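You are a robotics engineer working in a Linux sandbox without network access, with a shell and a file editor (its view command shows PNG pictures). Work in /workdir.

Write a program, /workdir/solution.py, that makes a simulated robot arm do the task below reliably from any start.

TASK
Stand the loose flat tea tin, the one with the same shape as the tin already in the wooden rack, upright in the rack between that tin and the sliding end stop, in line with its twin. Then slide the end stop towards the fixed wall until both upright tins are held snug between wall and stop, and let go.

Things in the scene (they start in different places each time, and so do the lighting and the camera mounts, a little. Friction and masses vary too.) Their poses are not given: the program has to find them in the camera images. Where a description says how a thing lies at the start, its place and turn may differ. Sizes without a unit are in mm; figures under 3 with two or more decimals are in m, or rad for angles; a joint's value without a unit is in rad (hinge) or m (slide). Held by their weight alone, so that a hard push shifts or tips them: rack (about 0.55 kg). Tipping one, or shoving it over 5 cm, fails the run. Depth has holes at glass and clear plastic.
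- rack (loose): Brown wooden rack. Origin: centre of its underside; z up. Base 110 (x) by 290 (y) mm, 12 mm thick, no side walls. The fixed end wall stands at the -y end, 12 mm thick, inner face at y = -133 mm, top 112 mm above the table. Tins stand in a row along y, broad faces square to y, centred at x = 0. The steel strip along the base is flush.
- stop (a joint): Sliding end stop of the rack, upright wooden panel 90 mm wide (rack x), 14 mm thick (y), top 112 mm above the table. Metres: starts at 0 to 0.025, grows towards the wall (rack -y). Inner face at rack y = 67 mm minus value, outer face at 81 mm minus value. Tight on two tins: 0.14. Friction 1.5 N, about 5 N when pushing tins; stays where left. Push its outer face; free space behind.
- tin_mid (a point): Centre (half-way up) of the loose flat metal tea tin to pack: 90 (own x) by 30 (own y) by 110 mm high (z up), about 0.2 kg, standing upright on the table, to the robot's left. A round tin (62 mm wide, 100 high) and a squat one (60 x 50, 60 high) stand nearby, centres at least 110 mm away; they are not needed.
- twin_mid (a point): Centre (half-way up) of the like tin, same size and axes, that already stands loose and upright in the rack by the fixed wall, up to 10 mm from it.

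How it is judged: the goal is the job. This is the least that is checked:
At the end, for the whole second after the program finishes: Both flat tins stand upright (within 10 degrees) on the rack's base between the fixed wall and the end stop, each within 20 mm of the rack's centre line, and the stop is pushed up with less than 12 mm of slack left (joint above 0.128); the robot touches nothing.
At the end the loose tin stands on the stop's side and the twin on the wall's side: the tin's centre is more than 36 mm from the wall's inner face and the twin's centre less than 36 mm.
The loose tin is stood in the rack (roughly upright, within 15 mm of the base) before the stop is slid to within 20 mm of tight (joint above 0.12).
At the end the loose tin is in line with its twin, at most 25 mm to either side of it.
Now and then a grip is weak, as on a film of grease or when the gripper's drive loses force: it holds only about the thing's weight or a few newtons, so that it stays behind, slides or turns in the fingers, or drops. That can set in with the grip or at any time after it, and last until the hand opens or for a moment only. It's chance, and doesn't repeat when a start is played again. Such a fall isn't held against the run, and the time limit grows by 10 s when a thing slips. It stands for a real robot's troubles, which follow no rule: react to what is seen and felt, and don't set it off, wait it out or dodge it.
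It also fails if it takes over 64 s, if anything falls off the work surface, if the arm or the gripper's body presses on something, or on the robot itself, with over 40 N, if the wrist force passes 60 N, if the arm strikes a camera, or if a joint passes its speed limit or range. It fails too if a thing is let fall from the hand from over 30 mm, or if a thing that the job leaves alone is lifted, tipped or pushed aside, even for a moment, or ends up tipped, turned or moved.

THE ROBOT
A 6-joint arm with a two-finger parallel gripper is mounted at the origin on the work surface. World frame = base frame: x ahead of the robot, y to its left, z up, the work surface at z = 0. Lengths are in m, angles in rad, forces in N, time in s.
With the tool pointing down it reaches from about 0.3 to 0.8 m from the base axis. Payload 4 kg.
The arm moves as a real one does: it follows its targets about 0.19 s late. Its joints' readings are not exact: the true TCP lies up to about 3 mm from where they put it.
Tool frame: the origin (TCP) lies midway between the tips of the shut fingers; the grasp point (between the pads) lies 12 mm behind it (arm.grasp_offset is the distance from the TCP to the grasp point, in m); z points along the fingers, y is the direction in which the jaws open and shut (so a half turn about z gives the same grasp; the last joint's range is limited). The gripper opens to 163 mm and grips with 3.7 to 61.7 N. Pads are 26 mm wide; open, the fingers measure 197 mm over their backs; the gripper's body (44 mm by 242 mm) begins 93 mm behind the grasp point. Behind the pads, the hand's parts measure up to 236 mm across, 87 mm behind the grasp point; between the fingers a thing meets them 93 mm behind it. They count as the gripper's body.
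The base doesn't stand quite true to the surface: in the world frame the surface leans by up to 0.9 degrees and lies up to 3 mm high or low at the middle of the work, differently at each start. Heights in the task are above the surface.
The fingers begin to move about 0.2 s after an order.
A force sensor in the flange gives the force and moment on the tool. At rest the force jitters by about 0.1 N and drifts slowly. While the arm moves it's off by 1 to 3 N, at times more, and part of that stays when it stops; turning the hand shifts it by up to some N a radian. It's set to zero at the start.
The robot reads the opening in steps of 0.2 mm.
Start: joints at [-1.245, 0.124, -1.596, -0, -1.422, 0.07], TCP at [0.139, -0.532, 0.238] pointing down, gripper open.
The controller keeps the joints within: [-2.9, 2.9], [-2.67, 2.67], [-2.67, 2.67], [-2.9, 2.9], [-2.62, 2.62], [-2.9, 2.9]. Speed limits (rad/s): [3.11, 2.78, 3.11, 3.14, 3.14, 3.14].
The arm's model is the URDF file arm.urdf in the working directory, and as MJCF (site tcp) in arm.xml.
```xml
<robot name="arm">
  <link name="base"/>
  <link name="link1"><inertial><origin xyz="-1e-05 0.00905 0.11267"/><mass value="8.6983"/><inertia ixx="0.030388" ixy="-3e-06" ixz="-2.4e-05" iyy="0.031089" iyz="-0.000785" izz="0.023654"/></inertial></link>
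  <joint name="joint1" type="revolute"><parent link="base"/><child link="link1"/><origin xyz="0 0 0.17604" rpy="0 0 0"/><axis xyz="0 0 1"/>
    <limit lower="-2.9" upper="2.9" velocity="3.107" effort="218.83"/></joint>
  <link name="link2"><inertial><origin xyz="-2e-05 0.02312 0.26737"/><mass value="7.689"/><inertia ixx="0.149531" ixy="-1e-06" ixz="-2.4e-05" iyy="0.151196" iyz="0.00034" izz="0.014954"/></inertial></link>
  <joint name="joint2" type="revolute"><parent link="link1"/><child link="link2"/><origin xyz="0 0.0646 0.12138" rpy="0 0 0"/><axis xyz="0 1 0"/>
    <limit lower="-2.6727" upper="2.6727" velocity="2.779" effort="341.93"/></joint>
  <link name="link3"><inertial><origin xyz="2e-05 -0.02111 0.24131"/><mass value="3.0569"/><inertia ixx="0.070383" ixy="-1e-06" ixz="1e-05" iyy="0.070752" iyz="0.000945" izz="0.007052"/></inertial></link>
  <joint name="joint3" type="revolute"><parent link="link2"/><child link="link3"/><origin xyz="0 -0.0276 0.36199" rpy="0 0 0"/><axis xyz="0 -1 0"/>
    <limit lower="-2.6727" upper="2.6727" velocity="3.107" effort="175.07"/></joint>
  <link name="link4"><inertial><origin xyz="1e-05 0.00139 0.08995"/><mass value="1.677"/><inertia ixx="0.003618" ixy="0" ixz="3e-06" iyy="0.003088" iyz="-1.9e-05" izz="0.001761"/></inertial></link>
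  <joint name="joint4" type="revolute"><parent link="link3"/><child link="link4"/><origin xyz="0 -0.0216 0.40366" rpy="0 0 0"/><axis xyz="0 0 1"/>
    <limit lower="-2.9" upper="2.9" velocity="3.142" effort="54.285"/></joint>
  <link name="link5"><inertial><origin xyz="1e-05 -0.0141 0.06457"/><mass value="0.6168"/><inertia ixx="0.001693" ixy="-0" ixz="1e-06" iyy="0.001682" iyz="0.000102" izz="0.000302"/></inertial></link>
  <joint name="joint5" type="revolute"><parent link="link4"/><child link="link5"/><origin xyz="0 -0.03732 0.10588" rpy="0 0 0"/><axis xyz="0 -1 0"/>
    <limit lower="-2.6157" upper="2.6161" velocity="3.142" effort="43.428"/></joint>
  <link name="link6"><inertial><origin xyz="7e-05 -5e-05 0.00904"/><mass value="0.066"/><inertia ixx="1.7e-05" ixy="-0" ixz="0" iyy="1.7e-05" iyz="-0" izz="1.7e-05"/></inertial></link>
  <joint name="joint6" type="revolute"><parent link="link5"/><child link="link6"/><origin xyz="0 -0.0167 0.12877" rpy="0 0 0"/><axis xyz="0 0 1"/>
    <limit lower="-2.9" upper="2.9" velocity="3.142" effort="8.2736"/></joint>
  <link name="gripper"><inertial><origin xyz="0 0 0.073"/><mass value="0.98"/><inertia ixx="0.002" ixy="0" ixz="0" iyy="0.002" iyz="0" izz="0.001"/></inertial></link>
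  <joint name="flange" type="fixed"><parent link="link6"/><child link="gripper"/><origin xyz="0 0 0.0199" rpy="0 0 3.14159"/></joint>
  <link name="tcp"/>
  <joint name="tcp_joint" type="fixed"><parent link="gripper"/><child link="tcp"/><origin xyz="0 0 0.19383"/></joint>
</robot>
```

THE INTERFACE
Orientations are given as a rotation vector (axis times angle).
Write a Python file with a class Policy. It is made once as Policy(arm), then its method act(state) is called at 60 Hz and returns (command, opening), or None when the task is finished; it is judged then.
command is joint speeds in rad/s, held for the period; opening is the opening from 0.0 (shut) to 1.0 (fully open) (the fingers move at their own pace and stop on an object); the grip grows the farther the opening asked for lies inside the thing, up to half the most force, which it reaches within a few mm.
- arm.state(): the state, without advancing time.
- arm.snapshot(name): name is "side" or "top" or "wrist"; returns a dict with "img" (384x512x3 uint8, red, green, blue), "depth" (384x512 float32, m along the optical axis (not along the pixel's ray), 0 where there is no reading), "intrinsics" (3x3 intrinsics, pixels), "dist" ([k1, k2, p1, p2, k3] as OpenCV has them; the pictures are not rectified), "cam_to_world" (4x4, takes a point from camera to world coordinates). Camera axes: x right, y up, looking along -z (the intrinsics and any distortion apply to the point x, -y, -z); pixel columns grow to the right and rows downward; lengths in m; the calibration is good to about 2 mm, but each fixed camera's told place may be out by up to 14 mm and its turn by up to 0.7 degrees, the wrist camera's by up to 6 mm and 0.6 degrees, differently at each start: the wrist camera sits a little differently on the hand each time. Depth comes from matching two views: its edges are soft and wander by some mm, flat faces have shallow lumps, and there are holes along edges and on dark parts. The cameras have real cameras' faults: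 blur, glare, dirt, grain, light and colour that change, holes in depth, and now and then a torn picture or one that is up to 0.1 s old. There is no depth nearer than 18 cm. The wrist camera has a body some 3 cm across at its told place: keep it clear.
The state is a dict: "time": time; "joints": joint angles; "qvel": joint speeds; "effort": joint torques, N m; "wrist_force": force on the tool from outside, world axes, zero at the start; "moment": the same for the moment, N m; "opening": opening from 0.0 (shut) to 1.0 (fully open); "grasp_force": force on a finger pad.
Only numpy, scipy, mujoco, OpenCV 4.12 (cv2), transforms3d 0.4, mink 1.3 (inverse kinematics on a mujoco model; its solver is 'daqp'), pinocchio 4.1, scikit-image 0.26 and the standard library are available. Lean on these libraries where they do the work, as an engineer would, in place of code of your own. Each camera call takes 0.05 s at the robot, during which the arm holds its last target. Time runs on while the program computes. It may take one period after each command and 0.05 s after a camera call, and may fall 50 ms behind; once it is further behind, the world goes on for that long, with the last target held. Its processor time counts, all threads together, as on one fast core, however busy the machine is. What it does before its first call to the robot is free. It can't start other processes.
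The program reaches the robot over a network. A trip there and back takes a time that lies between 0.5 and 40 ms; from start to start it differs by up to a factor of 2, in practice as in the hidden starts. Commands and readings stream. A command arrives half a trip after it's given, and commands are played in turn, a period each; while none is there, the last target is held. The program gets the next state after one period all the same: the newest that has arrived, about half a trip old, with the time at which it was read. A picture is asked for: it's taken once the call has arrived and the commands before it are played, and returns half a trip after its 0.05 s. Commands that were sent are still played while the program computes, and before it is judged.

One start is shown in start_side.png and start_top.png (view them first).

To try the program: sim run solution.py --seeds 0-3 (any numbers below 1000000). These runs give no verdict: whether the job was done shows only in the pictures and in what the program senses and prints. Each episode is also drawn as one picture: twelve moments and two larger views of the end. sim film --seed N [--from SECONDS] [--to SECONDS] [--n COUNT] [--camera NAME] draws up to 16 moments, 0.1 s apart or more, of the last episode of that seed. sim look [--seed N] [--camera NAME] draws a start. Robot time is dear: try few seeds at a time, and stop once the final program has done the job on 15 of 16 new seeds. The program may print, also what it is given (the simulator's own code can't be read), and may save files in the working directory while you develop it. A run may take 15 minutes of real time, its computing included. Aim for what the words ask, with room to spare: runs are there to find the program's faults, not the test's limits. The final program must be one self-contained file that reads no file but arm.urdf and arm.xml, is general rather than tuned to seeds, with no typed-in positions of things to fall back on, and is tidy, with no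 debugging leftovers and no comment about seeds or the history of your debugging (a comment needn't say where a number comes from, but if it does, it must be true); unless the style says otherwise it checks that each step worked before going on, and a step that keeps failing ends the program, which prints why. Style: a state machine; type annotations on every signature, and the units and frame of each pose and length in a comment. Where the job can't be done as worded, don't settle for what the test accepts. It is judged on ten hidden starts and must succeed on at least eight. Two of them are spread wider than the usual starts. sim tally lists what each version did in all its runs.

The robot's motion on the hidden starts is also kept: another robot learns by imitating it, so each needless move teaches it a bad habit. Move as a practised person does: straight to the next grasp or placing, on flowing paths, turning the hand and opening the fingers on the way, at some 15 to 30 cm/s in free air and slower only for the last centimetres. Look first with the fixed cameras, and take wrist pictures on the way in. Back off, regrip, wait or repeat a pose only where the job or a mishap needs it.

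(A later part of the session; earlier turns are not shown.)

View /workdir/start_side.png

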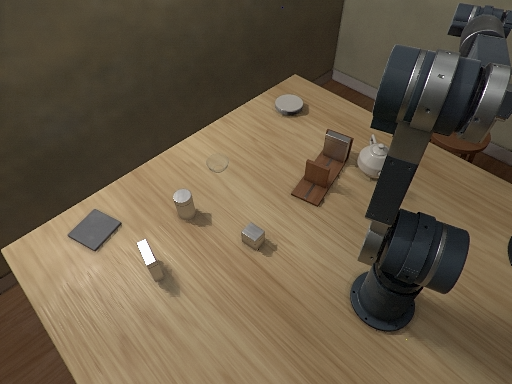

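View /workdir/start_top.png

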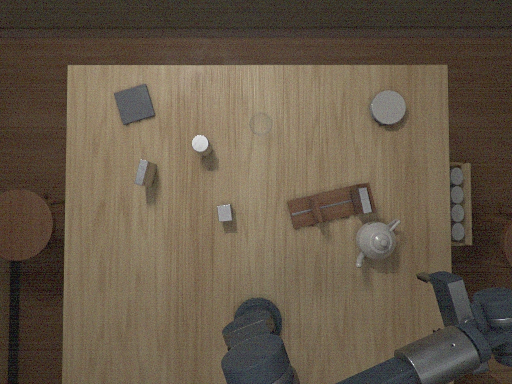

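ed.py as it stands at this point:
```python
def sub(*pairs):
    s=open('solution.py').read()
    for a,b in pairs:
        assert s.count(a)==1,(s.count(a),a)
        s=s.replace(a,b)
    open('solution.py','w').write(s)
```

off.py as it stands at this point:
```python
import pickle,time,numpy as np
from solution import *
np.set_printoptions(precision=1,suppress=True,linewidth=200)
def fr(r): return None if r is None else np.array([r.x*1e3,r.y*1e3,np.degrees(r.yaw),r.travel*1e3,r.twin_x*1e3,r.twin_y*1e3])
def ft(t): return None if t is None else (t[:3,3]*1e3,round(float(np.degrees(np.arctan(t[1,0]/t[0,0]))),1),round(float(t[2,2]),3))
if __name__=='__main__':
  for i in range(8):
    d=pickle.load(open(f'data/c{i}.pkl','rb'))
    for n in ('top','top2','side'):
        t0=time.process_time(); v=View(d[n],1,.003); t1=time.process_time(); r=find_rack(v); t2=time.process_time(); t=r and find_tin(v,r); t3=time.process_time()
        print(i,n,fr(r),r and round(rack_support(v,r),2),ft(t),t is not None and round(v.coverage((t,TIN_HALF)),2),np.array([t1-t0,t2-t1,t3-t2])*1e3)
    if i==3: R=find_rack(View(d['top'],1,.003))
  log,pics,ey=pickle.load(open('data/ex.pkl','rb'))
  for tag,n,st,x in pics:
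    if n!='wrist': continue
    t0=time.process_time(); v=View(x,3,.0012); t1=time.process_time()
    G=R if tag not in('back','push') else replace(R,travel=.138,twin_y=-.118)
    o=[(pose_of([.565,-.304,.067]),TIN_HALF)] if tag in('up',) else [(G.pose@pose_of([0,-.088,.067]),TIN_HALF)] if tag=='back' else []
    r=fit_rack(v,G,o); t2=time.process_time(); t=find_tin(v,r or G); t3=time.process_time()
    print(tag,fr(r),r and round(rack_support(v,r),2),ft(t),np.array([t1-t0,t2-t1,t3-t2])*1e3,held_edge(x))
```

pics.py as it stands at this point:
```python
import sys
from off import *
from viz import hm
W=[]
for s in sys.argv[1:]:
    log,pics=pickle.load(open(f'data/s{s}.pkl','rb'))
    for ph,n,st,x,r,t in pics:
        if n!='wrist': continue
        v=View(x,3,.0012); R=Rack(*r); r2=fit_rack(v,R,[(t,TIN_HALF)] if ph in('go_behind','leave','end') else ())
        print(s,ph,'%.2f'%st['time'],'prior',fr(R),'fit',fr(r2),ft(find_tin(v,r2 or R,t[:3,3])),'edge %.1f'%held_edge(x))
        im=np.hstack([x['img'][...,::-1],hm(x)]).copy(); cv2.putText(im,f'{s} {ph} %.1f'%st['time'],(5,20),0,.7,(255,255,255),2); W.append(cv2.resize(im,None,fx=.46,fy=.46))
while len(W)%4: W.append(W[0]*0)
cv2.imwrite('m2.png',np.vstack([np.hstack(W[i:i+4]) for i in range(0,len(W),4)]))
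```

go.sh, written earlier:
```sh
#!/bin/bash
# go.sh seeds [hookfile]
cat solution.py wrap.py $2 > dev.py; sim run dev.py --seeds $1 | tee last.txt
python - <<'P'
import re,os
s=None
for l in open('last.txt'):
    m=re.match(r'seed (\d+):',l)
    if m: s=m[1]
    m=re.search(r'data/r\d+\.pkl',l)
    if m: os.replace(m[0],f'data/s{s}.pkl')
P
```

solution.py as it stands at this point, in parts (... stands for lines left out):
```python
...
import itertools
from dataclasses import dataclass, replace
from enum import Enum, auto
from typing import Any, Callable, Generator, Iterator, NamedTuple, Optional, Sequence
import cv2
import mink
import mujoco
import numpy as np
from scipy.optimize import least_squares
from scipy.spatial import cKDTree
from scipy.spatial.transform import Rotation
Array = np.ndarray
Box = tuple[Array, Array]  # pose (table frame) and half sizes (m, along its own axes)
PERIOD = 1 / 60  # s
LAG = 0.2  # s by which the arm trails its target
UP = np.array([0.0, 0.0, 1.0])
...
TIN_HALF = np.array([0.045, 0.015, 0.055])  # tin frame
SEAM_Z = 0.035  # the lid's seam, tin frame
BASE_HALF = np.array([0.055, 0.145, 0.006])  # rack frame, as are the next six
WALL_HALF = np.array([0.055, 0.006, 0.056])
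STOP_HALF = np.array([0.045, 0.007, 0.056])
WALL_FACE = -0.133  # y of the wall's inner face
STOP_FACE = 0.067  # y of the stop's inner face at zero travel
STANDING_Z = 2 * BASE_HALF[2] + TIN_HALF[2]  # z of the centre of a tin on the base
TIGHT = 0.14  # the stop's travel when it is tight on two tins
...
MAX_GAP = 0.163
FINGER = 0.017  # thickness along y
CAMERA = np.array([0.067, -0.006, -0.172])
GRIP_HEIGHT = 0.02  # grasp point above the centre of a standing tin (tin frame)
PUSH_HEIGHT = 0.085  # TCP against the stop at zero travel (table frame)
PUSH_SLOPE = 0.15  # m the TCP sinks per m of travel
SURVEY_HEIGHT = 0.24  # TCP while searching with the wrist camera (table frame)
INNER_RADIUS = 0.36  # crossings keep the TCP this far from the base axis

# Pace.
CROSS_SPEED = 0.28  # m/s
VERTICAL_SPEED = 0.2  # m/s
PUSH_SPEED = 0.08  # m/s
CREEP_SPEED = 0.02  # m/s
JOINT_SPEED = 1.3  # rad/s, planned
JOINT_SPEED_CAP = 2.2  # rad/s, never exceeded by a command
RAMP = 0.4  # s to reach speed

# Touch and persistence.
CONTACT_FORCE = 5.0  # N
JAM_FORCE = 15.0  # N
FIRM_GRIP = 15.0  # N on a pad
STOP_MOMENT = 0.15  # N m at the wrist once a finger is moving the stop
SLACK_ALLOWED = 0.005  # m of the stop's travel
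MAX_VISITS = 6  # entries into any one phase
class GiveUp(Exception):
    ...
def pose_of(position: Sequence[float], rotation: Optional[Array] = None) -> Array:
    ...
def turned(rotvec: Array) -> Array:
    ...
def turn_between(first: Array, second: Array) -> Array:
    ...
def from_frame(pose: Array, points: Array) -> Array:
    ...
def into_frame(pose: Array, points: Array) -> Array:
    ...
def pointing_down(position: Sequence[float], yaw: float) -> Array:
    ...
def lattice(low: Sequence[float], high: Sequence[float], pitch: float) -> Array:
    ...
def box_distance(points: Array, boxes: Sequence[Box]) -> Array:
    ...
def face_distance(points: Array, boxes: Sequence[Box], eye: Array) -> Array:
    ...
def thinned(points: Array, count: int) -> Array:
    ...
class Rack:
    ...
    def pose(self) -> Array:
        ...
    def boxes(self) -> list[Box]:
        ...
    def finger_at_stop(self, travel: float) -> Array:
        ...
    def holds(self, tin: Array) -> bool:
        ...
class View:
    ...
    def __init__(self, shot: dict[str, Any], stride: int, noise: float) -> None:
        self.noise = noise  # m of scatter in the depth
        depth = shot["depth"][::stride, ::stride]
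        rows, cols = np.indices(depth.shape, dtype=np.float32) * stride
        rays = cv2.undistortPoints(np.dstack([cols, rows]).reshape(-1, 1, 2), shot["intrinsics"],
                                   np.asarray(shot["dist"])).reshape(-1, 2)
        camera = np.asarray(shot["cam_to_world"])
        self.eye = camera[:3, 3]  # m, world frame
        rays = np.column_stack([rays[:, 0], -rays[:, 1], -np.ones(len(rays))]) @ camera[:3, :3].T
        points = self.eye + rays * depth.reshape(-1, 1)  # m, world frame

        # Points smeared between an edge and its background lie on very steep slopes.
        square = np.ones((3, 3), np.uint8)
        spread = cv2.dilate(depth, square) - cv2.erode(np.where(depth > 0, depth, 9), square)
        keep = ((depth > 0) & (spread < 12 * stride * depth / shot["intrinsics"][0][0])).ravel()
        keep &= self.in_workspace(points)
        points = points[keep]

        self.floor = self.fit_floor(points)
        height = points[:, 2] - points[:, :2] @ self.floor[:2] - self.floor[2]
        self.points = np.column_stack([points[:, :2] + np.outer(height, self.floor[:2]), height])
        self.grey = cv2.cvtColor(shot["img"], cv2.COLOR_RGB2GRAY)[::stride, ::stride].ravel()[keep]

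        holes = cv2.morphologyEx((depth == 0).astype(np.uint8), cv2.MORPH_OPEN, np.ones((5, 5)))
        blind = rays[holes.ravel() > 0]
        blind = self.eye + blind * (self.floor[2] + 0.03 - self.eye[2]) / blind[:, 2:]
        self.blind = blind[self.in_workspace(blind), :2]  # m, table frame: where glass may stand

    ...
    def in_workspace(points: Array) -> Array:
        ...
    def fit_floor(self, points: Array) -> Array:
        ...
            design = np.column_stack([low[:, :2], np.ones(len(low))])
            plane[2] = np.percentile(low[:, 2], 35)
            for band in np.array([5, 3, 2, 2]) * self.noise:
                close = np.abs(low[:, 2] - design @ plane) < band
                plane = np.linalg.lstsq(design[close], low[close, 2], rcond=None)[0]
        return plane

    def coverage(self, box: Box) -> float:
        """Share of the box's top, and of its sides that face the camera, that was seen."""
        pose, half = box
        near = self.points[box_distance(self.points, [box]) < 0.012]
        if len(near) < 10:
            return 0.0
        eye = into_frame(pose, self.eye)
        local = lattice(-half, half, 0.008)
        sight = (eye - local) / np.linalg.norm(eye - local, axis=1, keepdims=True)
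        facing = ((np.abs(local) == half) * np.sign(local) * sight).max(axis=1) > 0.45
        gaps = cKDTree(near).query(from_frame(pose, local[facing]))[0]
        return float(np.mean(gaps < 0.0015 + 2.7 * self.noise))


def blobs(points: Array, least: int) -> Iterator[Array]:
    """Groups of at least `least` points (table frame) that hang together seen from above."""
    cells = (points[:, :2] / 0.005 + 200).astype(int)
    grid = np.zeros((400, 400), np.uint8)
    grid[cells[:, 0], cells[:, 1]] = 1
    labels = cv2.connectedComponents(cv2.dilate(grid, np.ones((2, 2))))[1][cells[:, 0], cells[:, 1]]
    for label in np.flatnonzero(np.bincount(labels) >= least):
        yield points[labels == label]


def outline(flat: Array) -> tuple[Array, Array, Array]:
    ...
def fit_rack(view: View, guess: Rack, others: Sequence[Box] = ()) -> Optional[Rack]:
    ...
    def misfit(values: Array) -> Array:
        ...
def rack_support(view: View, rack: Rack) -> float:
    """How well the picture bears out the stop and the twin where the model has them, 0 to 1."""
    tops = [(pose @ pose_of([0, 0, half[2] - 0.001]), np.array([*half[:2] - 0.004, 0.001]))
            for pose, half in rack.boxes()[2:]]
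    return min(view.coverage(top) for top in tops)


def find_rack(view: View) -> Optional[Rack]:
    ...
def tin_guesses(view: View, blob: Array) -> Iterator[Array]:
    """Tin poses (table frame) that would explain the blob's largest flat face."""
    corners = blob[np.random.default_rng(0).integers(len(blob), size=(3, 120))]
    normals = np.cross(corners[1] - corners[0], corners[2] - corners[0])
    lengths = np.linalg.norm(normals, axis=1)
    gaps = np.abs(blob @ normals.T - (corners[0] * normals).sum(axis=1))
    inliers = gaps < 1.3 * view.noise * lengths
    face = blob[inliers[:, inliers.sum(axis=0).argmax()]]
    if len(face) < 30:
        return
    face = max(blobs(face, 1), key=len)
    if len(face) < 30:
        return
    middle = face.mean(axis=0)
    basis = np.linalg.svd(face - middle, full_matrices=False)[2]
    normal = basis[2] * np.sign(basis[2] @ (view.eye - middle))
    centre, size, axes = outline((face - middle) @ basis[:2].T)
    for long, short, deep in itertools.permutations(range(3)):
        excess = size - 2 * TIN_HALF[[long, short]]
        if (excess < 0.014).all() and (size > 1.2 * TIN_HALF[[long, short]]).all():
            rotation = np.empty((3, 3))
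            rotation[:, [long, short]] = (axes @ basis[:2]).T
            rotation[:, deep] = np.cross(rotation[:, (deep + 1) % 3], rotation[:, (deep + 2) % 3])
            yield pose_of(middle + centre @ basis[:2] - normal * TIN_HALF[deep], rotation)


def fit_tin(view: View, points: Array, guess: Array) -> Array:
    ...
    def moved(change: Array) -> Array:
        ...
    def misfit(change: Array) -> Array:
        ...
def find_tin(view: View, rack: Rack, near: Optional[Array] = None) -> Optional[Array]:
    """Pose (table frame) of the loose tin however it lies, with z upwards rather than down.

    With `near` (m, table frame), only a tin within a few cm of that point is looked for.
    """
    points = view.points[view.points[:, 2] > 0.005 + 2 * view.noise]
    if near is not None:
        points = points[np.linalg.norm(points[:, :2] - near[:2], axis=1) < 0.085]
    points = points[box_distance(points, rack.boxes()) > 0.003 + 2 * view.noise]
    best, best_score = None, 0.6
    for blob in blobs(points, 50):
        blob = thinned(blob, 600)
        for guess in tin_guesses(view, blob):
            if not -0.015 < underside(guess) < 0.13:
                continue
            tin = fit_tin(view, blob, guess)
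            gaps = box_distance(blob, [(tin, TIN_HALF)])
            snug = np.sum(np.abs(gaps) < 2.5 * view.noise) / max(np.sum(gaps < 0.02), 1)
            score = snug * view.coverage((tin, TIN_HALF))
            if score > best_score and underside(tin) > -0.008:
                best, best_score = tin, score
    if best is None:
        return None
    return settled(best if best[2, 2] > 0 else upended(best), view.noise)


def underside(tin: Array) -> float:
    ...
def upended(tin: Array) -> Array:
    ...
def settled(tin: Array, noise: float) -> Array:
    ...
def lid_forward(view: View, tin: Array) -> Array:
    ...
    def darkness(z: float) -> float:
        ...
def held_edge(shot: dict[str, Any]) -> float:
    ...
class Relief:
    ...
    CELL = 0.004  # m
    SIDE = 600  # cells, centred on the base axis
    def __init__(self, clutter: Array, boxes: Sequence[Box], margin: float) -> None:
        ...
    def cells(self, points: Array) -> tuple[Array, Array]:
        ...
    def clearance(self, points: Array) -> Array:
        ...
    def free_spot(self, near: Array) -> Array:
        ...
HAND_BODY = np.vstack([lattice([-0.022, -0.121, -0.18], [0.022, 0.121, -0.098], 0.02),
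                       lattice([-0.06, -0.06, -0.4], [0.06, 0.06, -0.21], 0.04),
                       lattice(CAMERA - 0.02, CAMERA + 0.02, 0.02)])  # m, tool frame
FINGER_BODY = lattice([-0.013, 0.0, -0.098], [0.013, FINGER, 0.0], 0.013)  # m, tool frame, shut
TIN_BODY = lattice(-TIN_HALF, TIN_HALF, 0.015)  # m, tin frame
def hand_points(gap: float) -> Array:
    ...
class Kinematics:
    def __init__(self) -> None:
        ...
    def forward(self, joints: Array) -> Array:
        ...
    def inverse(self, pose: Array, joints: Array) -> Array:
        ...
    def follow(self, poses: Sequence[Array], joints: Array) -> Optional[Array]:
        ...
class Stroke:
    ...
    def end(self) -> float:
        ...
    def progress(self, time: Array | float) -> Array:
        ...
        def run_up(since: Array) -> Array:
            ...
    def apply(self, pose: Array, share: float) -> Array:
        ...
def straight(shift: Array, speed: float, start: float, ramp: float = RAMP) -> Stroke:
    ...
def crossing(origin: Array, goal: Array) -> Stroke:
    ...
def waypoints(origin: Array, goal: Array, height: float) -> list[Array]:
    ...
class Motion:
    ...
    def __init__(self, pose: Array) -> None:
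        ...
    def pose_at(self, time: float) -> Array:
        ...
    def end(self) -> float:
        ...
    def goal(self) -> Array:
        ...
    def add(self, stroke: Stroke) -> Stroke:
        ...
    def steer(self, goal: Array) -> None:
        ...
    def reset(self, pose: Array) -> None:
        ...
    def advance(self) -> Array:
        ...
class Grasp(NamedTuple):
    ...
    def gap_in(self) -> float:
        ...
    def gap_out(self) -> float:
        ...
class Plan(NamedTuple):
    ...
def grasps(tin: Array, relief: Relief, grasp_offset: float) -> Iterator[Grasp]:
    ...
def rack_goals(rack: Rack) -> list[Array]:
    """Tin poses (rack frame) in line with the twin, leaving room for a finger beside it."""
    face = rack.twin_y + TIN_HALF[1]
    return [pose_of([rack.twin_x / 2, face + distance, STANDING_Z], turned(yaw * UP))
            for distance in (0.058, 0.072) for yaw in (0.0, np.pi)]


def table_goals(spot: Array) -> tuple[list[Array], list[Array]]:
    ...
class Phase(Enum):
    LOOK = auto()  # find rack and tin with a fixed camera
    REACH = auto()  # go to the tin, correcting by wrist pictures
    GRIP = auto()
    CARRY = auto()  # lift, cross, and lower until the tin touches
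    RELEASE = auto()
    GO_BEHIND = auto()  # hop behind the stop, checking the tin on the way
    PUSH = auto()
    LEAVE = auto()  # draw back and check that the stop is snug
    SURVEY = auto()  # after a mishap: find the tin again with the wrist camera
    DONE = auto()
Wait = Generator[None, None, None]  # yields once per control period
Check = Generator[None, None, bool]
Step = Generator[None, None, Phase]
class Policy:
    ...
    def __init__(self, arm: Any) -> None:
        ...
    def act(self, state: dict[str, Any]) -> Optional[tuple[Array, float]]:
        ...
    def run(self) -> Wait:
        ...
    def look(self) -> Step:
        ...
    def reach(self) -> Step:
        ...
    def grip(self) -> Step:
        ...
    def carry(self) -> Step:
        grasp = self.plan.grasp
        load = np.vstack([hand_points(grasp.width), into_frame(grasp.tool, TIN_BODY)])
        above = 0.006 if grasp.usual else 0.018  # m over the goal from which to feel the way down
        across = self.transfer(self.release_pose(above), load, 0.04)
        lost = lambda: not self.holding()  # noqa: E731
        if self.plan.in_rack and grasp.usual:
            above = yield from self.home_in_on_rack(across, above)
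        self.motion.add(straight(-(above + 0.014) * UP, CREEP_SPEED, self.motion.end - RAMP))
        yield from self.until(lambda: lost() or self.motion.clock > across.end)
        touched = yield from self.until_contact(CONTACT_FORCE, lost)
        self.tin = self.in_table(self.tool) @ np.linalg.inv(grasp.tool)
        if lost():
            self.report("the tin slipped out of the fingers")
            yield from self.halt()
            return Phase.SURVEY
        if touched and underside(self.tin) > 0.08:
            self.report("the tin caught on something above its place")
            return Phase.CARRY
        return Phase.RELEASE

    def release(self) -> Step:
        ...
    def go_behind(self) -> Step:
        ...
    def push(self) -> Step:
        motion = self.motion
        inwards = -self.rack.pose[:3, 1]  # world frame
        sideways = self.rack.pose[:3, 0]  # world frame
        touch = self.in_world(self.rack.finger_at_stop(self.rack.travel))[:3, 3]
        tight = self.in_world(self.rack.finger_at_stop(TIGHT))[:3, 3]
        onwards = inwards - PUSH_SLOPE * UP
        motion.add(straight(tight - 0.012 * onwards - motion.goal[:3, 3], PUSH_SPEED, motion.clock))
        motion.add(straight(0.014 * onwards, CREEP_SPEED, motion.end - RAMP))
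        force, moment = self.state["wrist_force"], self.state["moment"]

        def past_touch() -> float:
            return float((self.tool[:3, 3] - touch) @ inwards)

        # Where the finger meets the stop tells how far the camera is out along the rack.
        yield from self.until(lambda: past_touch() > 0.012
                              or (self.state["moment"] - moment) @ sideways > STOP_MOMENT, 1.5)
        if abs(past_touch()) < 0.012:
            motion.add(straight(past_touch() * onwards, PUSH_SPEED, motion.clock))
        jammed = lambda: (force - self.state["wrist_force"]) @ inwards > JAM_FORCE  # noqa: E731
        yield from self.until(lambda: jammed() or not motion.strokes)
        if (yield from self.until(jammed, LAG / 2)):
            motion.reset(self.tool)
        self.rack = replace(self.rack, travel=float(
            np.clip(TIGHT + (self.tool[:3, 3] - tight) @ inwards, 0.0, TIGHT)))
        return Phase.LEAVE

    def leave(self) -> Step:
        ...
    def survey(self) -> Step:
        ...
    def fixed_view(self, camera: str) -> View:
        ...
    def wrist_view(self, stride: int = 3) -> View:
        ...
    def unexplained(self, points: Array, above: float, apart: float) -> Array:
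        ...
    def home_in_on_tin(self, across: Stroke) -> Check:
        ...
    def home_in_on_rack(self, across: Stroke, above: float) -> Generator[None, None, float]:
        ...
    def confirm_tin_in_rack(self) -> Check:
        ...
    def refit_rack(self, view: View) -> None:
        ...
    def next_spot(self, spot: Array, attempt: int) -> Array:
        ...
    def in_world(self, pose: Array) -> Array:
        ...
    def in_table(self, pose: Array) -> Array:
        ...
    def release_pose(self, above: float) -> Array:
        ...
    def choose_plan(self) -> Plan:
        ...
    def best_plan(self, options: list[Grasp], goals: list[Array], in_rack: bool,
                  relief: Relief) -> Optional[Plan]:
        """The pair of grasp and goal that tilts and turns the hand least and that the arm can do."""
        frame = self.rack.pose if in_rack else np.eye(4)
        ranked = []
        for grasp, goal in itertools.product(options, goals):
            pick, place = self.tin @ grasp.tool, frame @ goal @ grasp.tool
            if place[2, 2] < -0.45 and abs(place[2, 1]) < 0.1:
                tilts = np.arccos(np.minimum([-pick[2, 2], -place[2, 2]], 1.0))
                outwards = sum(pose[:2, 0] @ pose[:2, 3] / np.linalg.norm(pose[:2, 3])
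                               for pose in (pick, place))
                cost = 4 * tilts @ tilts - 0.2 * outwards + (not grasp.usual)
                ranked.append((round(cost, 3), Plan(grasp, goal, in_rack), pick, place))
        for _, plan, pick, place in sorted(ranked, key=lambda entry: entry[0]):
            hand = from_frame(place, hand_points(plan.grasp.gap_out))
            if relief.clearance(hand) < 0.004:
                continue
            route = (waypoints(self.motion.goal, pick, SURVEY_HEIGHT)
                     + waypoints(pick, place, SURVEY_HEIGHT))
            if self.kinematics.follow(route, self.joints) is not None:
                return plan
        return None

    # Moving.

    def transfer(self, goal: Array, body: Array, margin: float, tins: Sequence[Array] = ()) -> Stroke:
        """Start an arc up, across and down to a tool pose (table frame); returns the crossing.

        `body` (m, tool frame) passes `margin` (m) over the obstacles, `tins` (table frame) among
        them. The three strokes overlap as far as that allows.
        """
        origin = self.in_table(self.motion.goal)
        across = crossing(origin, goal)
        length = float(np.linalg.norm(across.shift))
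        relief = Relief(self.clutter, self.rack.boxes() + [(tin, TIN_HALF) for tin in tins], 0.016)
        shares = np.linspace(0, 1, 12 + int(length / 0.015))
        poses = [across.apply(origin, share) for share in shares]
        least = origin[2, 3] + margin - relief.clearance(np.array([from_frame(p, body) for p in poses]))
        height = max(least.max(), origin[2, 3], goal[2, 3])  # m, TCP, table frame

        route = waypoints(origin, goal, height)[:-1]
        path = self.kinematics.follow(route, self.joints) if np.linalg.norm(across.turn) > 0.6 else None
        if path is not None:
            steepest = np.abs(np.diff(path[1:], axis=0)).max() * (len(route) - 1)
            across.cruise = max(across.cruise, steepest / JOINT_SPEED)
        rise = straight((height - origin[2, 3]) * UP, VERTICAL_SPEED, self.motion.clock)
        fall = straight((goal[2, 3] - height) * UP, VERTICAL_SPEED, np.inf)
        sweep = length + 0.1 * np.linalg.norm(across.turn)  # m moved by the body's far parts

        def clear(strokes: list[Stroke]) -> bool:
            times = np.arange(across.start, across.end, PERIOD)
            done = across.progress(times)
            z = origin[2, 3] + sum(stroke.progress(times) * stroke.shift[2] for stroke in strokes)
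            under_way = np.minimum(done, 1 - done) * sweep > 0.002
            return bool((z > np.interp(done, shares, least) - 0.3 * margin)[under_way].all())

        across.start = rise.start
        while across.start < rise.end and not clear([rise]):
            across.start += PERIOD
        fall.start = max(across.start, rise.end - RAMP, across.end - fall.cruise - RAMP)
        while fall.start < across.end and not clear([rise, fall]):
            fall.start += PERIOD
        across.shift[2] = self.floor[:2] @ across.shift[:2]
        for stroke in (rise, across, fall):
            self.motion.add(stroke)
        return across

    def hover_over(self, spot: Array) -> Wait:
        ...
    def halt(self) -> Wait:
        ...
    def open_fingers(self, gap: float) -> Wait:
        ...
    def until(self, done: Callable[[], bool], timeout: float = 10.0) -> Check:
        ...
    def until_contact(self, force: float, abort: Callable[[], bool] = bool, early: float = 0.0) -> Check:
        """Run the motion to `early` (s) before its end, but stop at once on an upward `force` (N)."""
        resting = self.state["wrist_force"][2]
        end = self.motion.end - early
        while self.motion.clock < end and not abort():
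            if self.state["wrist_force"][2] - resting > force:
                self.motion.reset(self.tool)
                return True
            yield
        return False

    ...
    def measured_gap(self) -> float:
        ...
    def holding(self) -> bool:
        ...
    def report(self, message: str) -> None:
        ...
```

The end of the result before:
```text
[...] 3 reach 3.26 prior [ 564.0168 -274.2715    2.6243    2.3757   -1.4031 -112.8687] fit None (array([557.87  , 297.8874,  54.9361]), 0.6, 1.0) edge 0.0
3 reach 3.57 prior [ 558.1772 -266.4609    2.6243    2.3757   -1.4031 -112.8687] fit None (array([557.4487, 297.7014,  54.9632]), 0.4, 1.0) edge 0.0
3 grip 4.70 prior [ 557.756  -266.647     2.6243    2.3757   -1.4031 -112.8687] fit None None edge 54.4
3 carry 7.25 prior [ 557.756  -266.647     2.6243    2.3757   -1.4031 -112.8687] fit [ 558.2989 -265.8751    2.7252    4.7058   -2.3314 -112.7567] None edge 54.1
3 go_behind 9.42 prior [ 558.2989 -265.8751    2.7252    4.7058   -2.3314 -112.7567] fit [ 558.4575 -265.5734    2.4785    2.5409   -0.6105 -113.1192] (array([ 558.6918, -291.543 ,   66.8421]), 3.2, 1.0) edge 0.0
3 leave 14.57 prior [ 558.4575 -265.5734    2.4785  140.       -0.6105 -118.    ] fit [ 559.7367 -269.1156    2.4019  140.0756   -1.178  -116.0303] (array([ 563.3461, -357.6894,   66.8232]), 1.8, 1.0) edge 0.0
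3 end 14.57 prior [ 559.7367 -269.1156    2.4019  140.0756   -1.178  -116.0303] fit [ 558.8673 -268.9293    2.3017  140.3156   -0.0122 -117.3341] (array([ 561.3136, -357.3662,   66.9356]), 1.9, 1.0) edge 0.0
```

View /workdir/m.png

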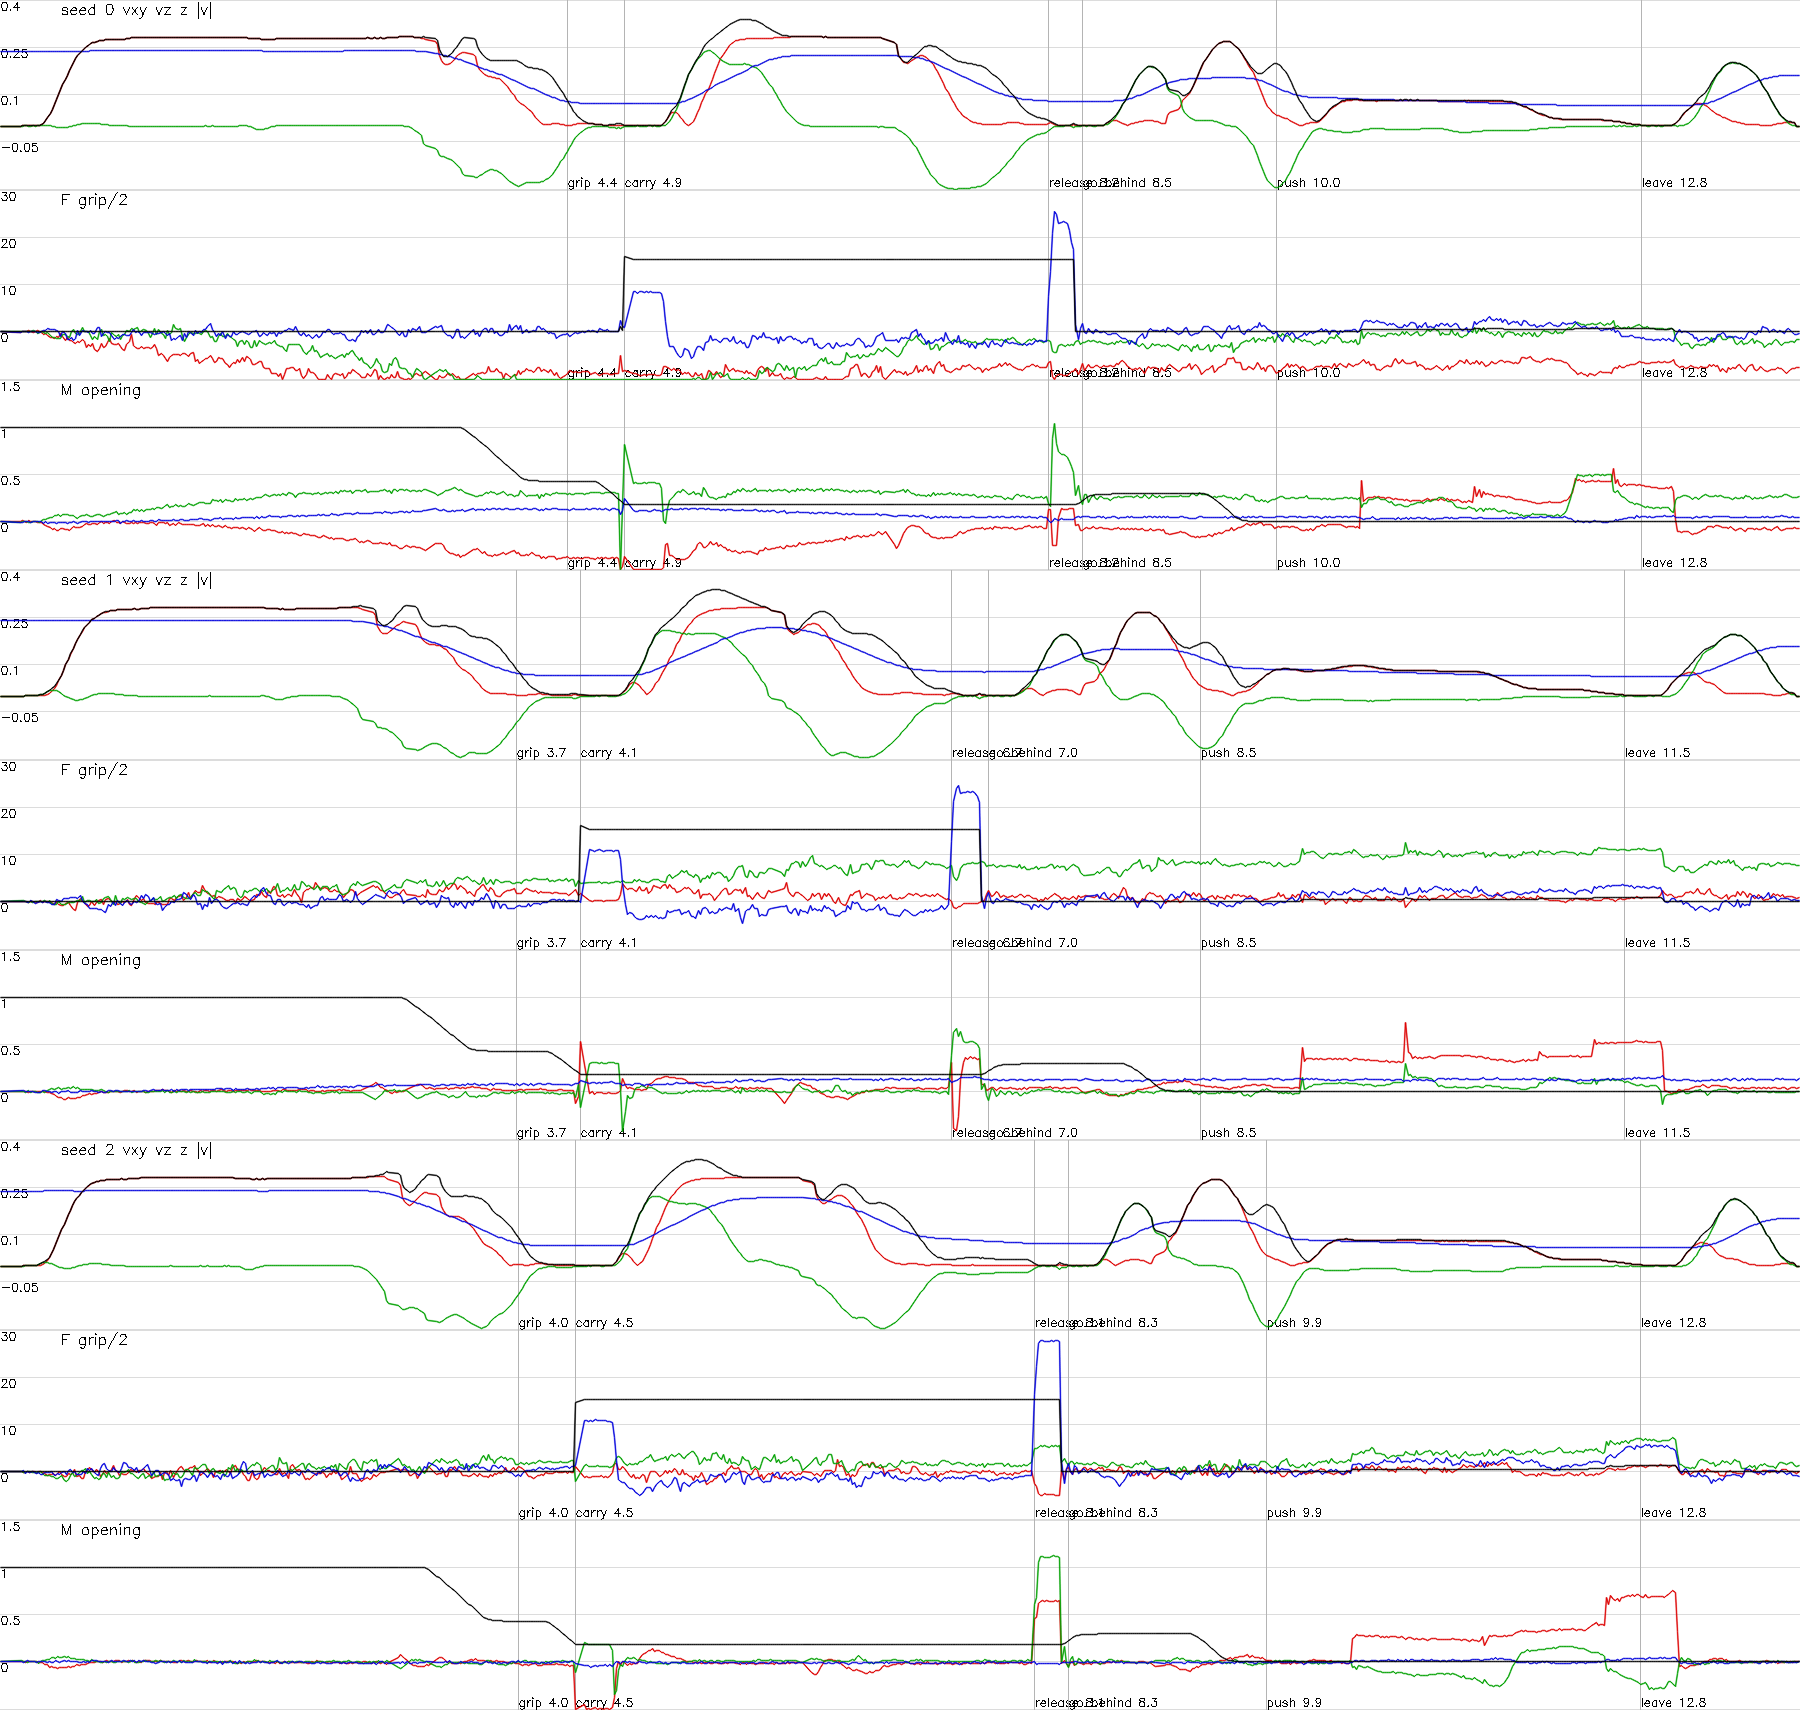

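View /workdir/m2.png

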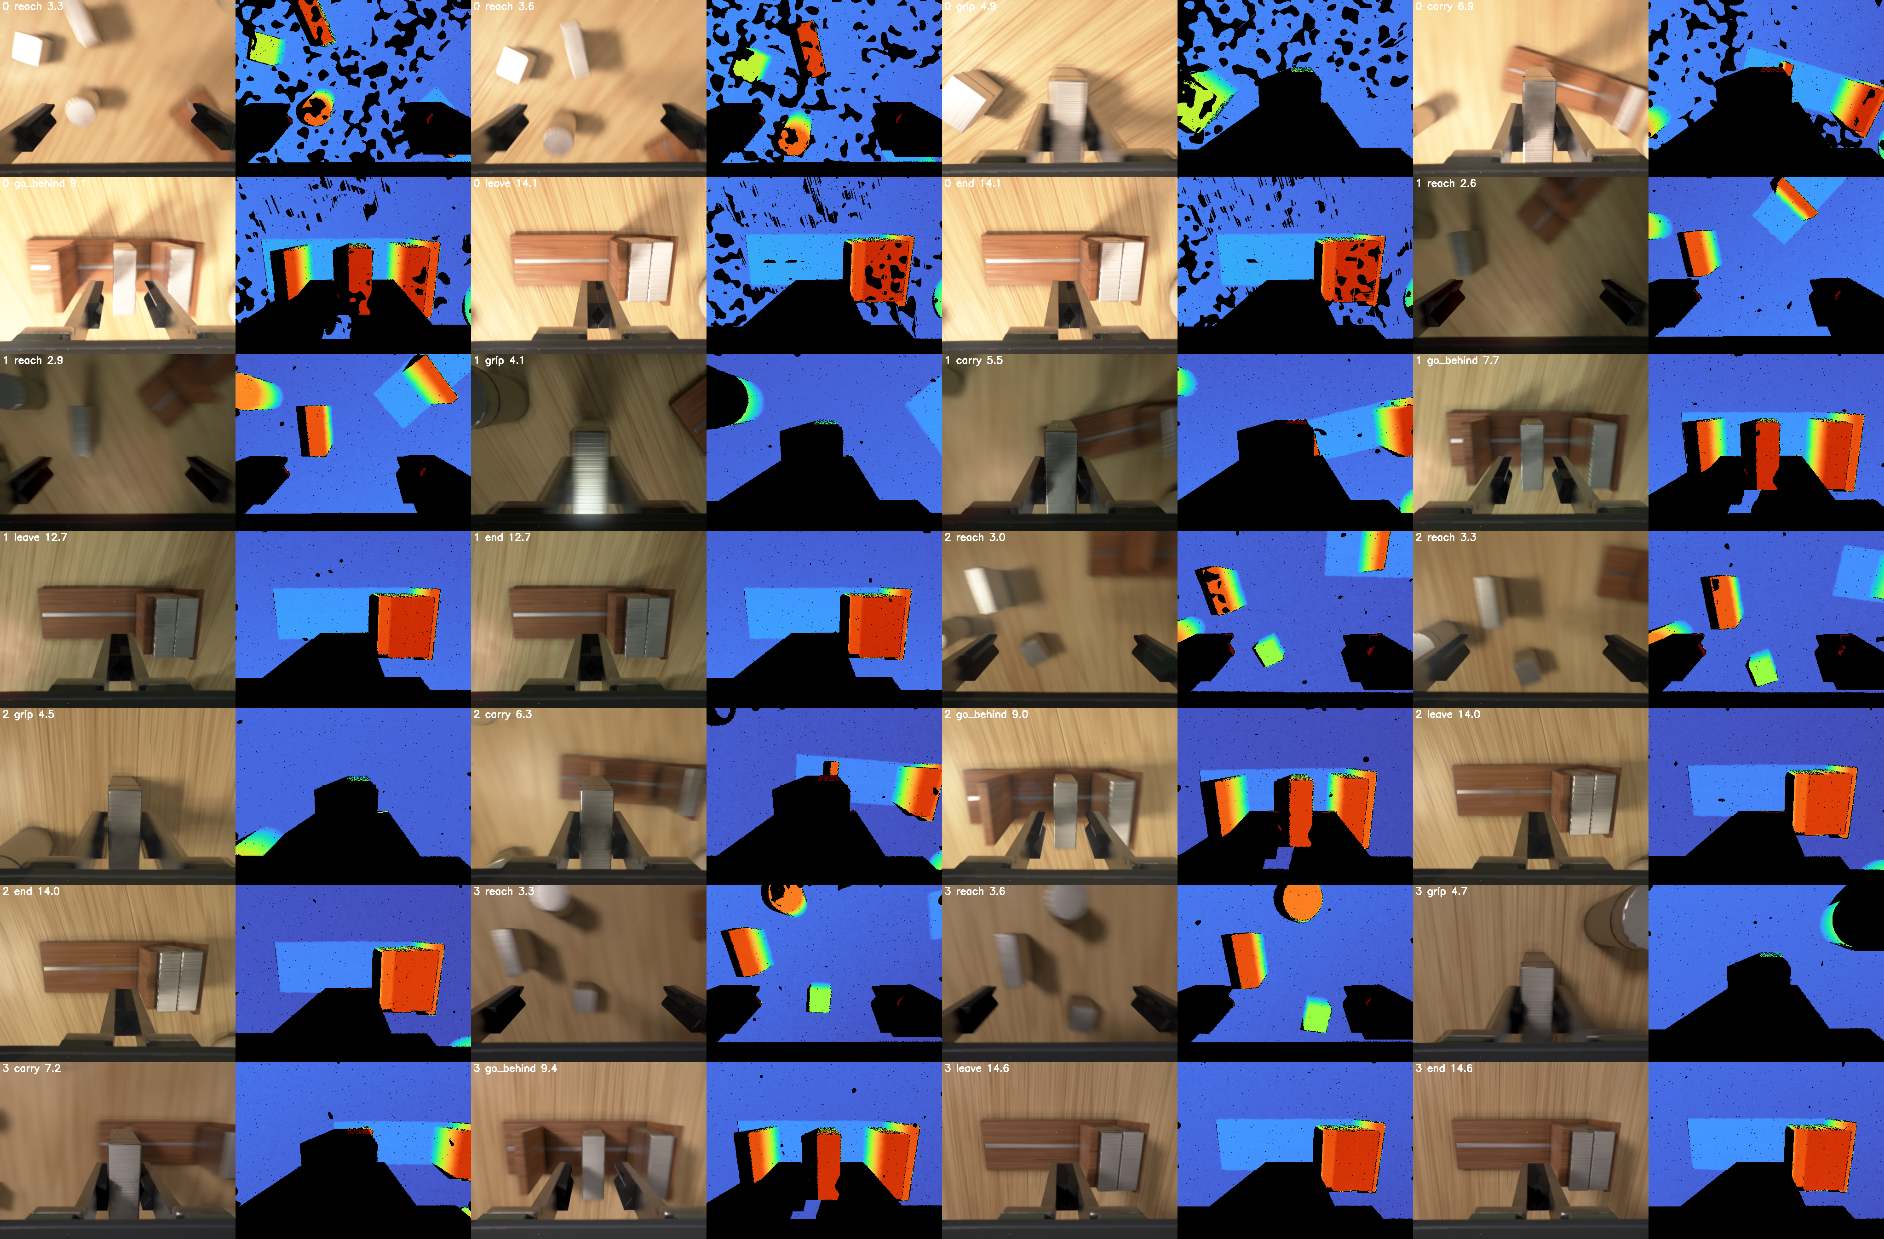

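```bash
cd /workdir; python - <<'E'
from ed import sub
s=open('solution.py').read()
a=s.index('    def coverage('); b=s.index('def blobs(')
sub((s[a:b],'''    def agreement(self, box: Box, first_axis: int = 0) -> float:
        """How well the depth bears out the box's faces that are turned to the camera, 0 to 1.

        Holes and hidden parts count neither way. Faces square to axes before `first_axis` are skipped.
        """
        pose, half = box
        viewer = into_frame(pose, self.eye)
        shares, seen, expected = [], 0, 0
        for axis in range(first_axis, 3):
            facing = (abs(viewer[axis]) - half[axis]) / np.linalg.norm(viewer)
            if facing < 0.4:
                continue
            high = half - 0.003 - self.noise
            low = -high
            low[axis] = high[axis] = np.sign(viewer[axis]) * half[axis]
            behind = self.depth_behind(from_frame(pose, lattice(low, high, 0.005))) * facing
            tolerance = 0.002 + 2.5 * self.noise
            agree, against = np.sum(np.abs(behind) < tolerance), np.sum(behind > tolerance)
            shares.append((agree + 2) / (agree + against + 2))
            seen, expected = seen + agree * facing, expected + len(behind) * facing
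        return float(min(shares)) if seen > 0.25 * expected else 0.0

    def depth_behind(self, points: Array) -> Array:
        """How far (m) the measured depth lies behind each point (table frame); NaN if unknown."""
        world = points - np.outer(points[:, 2], [*self.floor[:2], 0.0])
        world[:, 2] += points[:, :2] @ self.floor[:2] + self.floor[2]
        local = into_frame(np.asarray(self.shot["cam_to_world"]), world) * [1, -1, -1]
        pixels = cv2.projectPoints(local, np.zeros(3), np.zeros(3), self.shot["intrinsics"],
                                   np.asarray(self.shot["dist"]))[0].astype(np.float32)
        depth = cv2.remap(self.shot["depth"], pixels, None, cv2.INTER_NEAREST).ravel()
        return np.where(depth > 0, depth - local[:, 2], np.nan)


'''),
('''        self.noise = noise  # m''','''        self.shot = shot
        self.noise = noise  # m'''),
('''    tops = [(pose @ pose_of([0, 0, half[2] - 0.001]), np.array([*half[:2] - 0.004, 0.001]))
            for pose, half in rack.boxes()[2:]]
    return min(view.coverage(top) for top in tops)''','''    return min(view.agreement(box, first_axis=2) for box in rack.boxes()[2:])'''),
("snug * view.coverage((tin, TIN_HALF))","snug * view.agreement((tin, TIN_HALF))"),
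('''    face = blob[inliers[:, inliers.sum(axis=0).argmax()]]
    if len(face) < 30:
        return
    face = max(blobs(face, 1), key=len)
    if len(face) < 30:
        return
    middle''','''    plane = blob[inliers[:, inliers.sum(axis=0).argmax()]]
    face = max(blobs(plane, 30), key=len, default=None)
    if face is None:
        return
    middle'''),
("cv2.dilate(grid, np.ones((2, 2)))","cv2.dilate(grid, np.ones((3, 3)))"),
# pace
("CROSS_SPEED = 0.28","CROSS_SPEED = 0.27"),("VERTICAL_SPEED = 0.2 ","VERTICAL_SPEED = 0.19 "),("CREEP_SPEED = 0.02 ","CREEP_SPEED = 0.015 "),
('''        motion.add(straight(tight - 0.012 * onwards - motion.goal[:3, 3], PUSH_SPEED, motion.clock))
        motion.add(straight(0.014 * onwards, CREEP_SPEED, motion.end - RAMP))''',
'''        motion.add(straight(tight - 0.007 * onwards - motion.goal[:3, 3], PUSH_SPEED, motion.clock))
        motion.add(straight(0.008 * onwards, 2 * CREEP_SPEED, motion.end - RAMP))'''),
('''        yield from self.until(lambda: jammed() or not motion.strokes)
        if (yield from self.until(jammed, LAG / 2)):
            motion.reset(self.tool)
        self.rack = replace(self.rack, travel=float(
            np.clip(TIGHT + (self.tool[:3, 3] - tight) @ inwards, 0.0, TIGHT)))
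''','''        yield from self.until(lambda: jammed() or not motion.strokes)
        travel = TIGHT
        if jammed():
            motion.reset(self.tool)
            travel = min(self.rack.travel + past_touch(), TIGHT)
        yield from self.until(lambda: False, LAG / 2)
        self.rack = replace(self.rack, travel=travel)
'''),
('''        resting = self.state["wrist_force"][2]
        end = self.motion.end - early
        while self.motion.clock < end and not abort():
            if self.state["wrist_force"][2] - resting > force:
                self.motion.reset(self.tool)
                return True
            yield''','''        resting = self.state["wrist_force"][2]  # N; follows the sensor's slow drift
        end = self.motion.end - early
        while self.motion.clock < end and not abort():
            excess = self.state["wrist_force"][2] - resting
            if excess > force:
                self.motion.reset(self.tool)
                return True
            resting += excess * PERIOD / 0.5
            yield'''),
('''    def transfer(self, goal: Array, body: Array, margin: float, tins: Sequence[Array] = ()) -> Stroke:''',
'''    def transfer(self, goal: Array, body: Array, margin: float, tins: Sequence[Array] = (),
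                 lift: float = 0.0) -> Stroke:'''),
('''        them. The three strokes overlap as far as that allows.''','''        them, and first rises straight by `lift` (m). The strokes overlap as far as that allows.'''),
('''        height = max(least.max()''','''        least[:2] = np.maximum(least[:2], origin[2, 3] + lift)
        height = max(least.max()'''),
("self.transfer(self.release_pose(above), load, 0.04)","self.transfer(self.release_pose(above), load, 0.04, lift=0.055)"),
("for distance in (0.058, 0.072)","for distance in (0.06, 0.08)"),
("cost = 4 * tilts @ tilts - 0.2 * outwards + (not grasp.usual)\n                ranked.append((round(cost, 3), ","cost = 4 * tilts @ tilts - 0.2 * outwards + (not grasp.usual) + in_rack * goal[1, 3]\n                ranked.append((cost, "),
)
E
sed -i 's/v.coverage(/v.agreement(/' off.py
OMP_NUM_THREADS=1 OPENBLAS_NUM_THREADS=1 python off.py | cut -c1-170; python pics.py 0 1 | cut -c1-20,80-
cat > h_fric.py <<'E'
CONTACT_FORCE=40
def hook(s,st,r):
    if s.ph=='carry' and st['time']>s.t_ph+2.6: return r[0],(0.0298-0.0010)/MAX_GAP
    return r
E
./go.sh 4 h_fric.py; python - <<'E'
import pickle,numpy as np
np.set_printoptions(precision=2,suppress=True)
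log,p=pickle.load(open('data/s4.pkl','rb'))
for l in [l for l in log if l[0] in('carry','release')][100::5]: print(l[0],'%.2f'%l[1]['time'],l[3][2,3]*1e3,l[1]['wrist_force'],l[1]['grasp_force'],l[1]['opening']*163)
E
```

```text
0 top None None None False [37.4 25.2  0. ]
0 top2 None None None False [28.6 26.7  0. ]
0 side None None None False [28.  25.9  0. ]
1 top None None None False [28.  27.7  0. ]
1 top2 None None None False [27.6 37.7  0. ]
1 side [ 537.8 -233.    14.7    8.9    1.  -112.6] 0.61 (array([536.9,  47.8,  54.8]), -24.0, 1.0) 0.8 [33.1 26.4 32.4]
2 top None None None False [30.9 22.6  0. ]
2 top2 None None None False [27.1 28.9  0. ]
2 side None None None False [28.2 26.8  0. ]
3 top [ 564.  -274.3    2.6    2.4   -1.4 -112.9] 0.53 (array([563.8, 290.1,  54.2]), 2.2, 1.0) 1.0 [28.6 25.3 25.3]
3 top2 None None None False [26.5 22.5  0. ]
3 side [ 565.5 -259.8    2.8    5.9   -3.5 -115.9] 0.75 (array([561.8, 297.8,  55.3]), 0.8, 1.0) 0.96 [27.3 29.2 19.4]
4 top None None None False [28.7 25.3  0. ]
4 top2 None None None False [30.  25.8  0. ]
4 side [ 563.8 -243.9  -12.9   21.    -1.7 -116.4] 0.56 (array([635.1, 127.1,  55.5]), -1.7, 1.0) 0.87 [27.9 26.3 35.9]
5 top None None None False [29.1 53.1  0. ]
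5 top2 None None None False [28.7 45.9  0. ]
5 side [ 500.7  -85.4   -7.3    7.    -1.6 -116.5] 0.74 (array([477.6, 418.4,  55.8]), -7.2, 1.0) 0.88 [27.3 58.7 19.8]
6 top [ 518.3 -236.9   -5.6   25.3    0.1 -110.4] 0.62 (array([558.9,  86. ,  52.4]), -20.2, 1.0) 0.81 [30.6 25.5 25.3]
6 top2 [ 519.4 -237.5   -4.1   25.8    0.5 -109.4] 0.65 (array([555.4,  68.1,  54.6]), -19.8, 0.943) 0.82 [28.7 27.9 29.2]
6 side None None None False [28.3 26.3  0. ]
7 top None None None False [28.3 50.2  0. ]
7 top2 None None None False [28.6 50.8  0. ]
7 side [ 658.1 -122.2  -10.7    5.4    7.7 -115.6] 0.69 (array([538. ,  71.6,  50.8]), -35.7, 1.0) 0.76 [29.1 47.3 38.3]
fly None None None [5.6 1.1 9.8] 0.0
fly [ 560.4 -265.8    2.4    2.5   -1.4 -112.9] 0.0 None [ 5. 19.  4.] 0.0
fly None None None [5.2 1.1 3.6] 0.0
fly None None None [5.3 1.  3.1] 0.0
fly None None (array([558.4, 298.1,  54.9]), 0.7, 1.0) [ 5.6  0.9 15.4] 0.0
fly None None (array([558.8, 299. ,  54.9]), 1.1, 1.0) [ 5.3  1.  13.3] 0.0
above None None (array([556.7, 298.7,  54.9]), 1.1, 1.0) [ 5.1  1.2 12.5] 0.0
down None None None [5.4 0.7 2.2] 58.5
grip None None None [5.4 0.7 2.8] 56.4
lift None None None [5.6 0.9 4.8] 56.3
carry [ 559.  -265.3    2.5    2.6   -0.7 -113.2] 1.0 None [ 5.4 20.5  1.4] 56.8
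touch [ 559.6 -265.8    2.5    2.5   -1.1 -113. ] 0.0 None [ 5.3 15.4  2.8] 57.0
open [ 559.4 -266.1    2.4    2.2   -0.6 -112.8] 0.0 None [ 5.3 16.9  1.5] 58.2
up [ 559.1 -265.7    2.4    2.4   -0.9 -113. ] 1.0 (array([ 563.3, -304. ,   66.9]), 3.5, 1.0) [ 5.1 20.2 13.3] 0.0
over [ 558.3 -250.3    3.6   18.1    0.5  -54. ] 1.0 None [ 4.9 20.9  1.8] 0.0
over [ 558.7 -264.     2.4    4.2   -1.4 -112.9] 0.0 None [ 5.2 17.8 12.3] 0.0
push [ 562.6 -274.8    2.7  144.2   -0.5 -104.5] 0.0 None [ 5.3 15.4  1.8] 0.0
back [ 561.8 -274.6    2.7  136.6   -0.5 -117.1] 1.0 (array([ 567.5, -359.6,   66.9]), 2.3, 1.0) [ 5.1 14.6 13.4] 0.0
0 reach 3.33 prior [] fit None (array([604.5548, 272.7007,  54.4958]), 52.0, 1.0) edge 1.6
0 reach 3.63 prior [] fit None (array([603.875 , 274.152 ,  54.5824]), 53.1, 1.0) edge 0.0
0 grip 4.88 prior [  fit None None edge 57.8
0 carry 6.92 prior [] fit [ 523.2297 -176.4877  -17.1957   22.1897    3.2697 -112.6327] None edge 58.2
0 go_behind 9.14 pri6327] fit [ 524.249  -176.6085  -16.9236   21.133     2.745  -112.4693] (array([ 514.8635, -215.0883,   66.4953]), -16.7, 1.0) edge 0.0
0 leave 14.06 prior  ] fit [ 524.5566 -178.4621  -16.9833  140.4696    2.7813 -116.0918] (array([ 502.4532, -259.6097,   66.3675]), -17.0, 1.0) edge 0.0
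0 end 14.06 prior [  fit [ 524.224  -178.4198  -16.9165  140.4349    2.6897 -116.9193] (array([ 500.6328, -264.1745,   66.5322]), -16.7, 1.0) edge 0.0
1 reach 2.57 prior [] fit [ 535.0855 -214.6683   15.129    19.792    -3.1422 -111.4194] (array([541.9612,  58.1629,  54.6721]), -25.6, 1.0) edge 0.0
1 reach 2.88 prior [] fit [ 537.8102 -226.1252   15.2       7.6083   -3.1422 -111.4194] (array([539.9624,  59.3307,  54.7495]), -25.6, 1.0) edge 0.0
1 grip 4.11 prior [  fit None None edge 42.5
1 carry 5.46 prior [] fit [ 535.4714 -227.1484   15.2161   11.1864   -1.1508 -110.377 ] None edge 42.8
1 go_behind 7.68 pri377 ] fit [ 535.3005 -228.6542   14.9913    8.673    -0.0225 -110.587 ] (array([ 539.2872, -247.5858,   66.6553]), 14.7, 1.0) edge 0.0
1 leave 12.73 prior  ] fit [ 535.4748 -230.2414   14.9182  140.7713   -0.1693 -116.7146] (array([ 557.3516, -311.4256,   66.4913]), 15.0, 1.0) edge 0.0
1 end 12.73 prior [  fit [ 535.313  -230.3364   14.9275  140.7416   -0.2216 -116.4948] (array([ 559.2192, -316.0756,   66.6327]), 14.9, 1.0) edge 0.0
seed 4: stopped at 8.49 s: the force at the wrist passed 60 N (8.49 s, 0.05 s of it while the program computed)
  peaks (forces smoothed over 0.04 s; joint_speed as a share of its limit): {'wrist_N': 60.6, 'joint_speed': 0.2}
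seed 4 drawn, picture: /workdir/pics/film_14_4.png
1 run
Traceback (most recent call last):
  File "<stdin>", line 3, in <module>
FileNotFoundError: [Errno 2] No such file or directory: 'data/s4.pkl'
```

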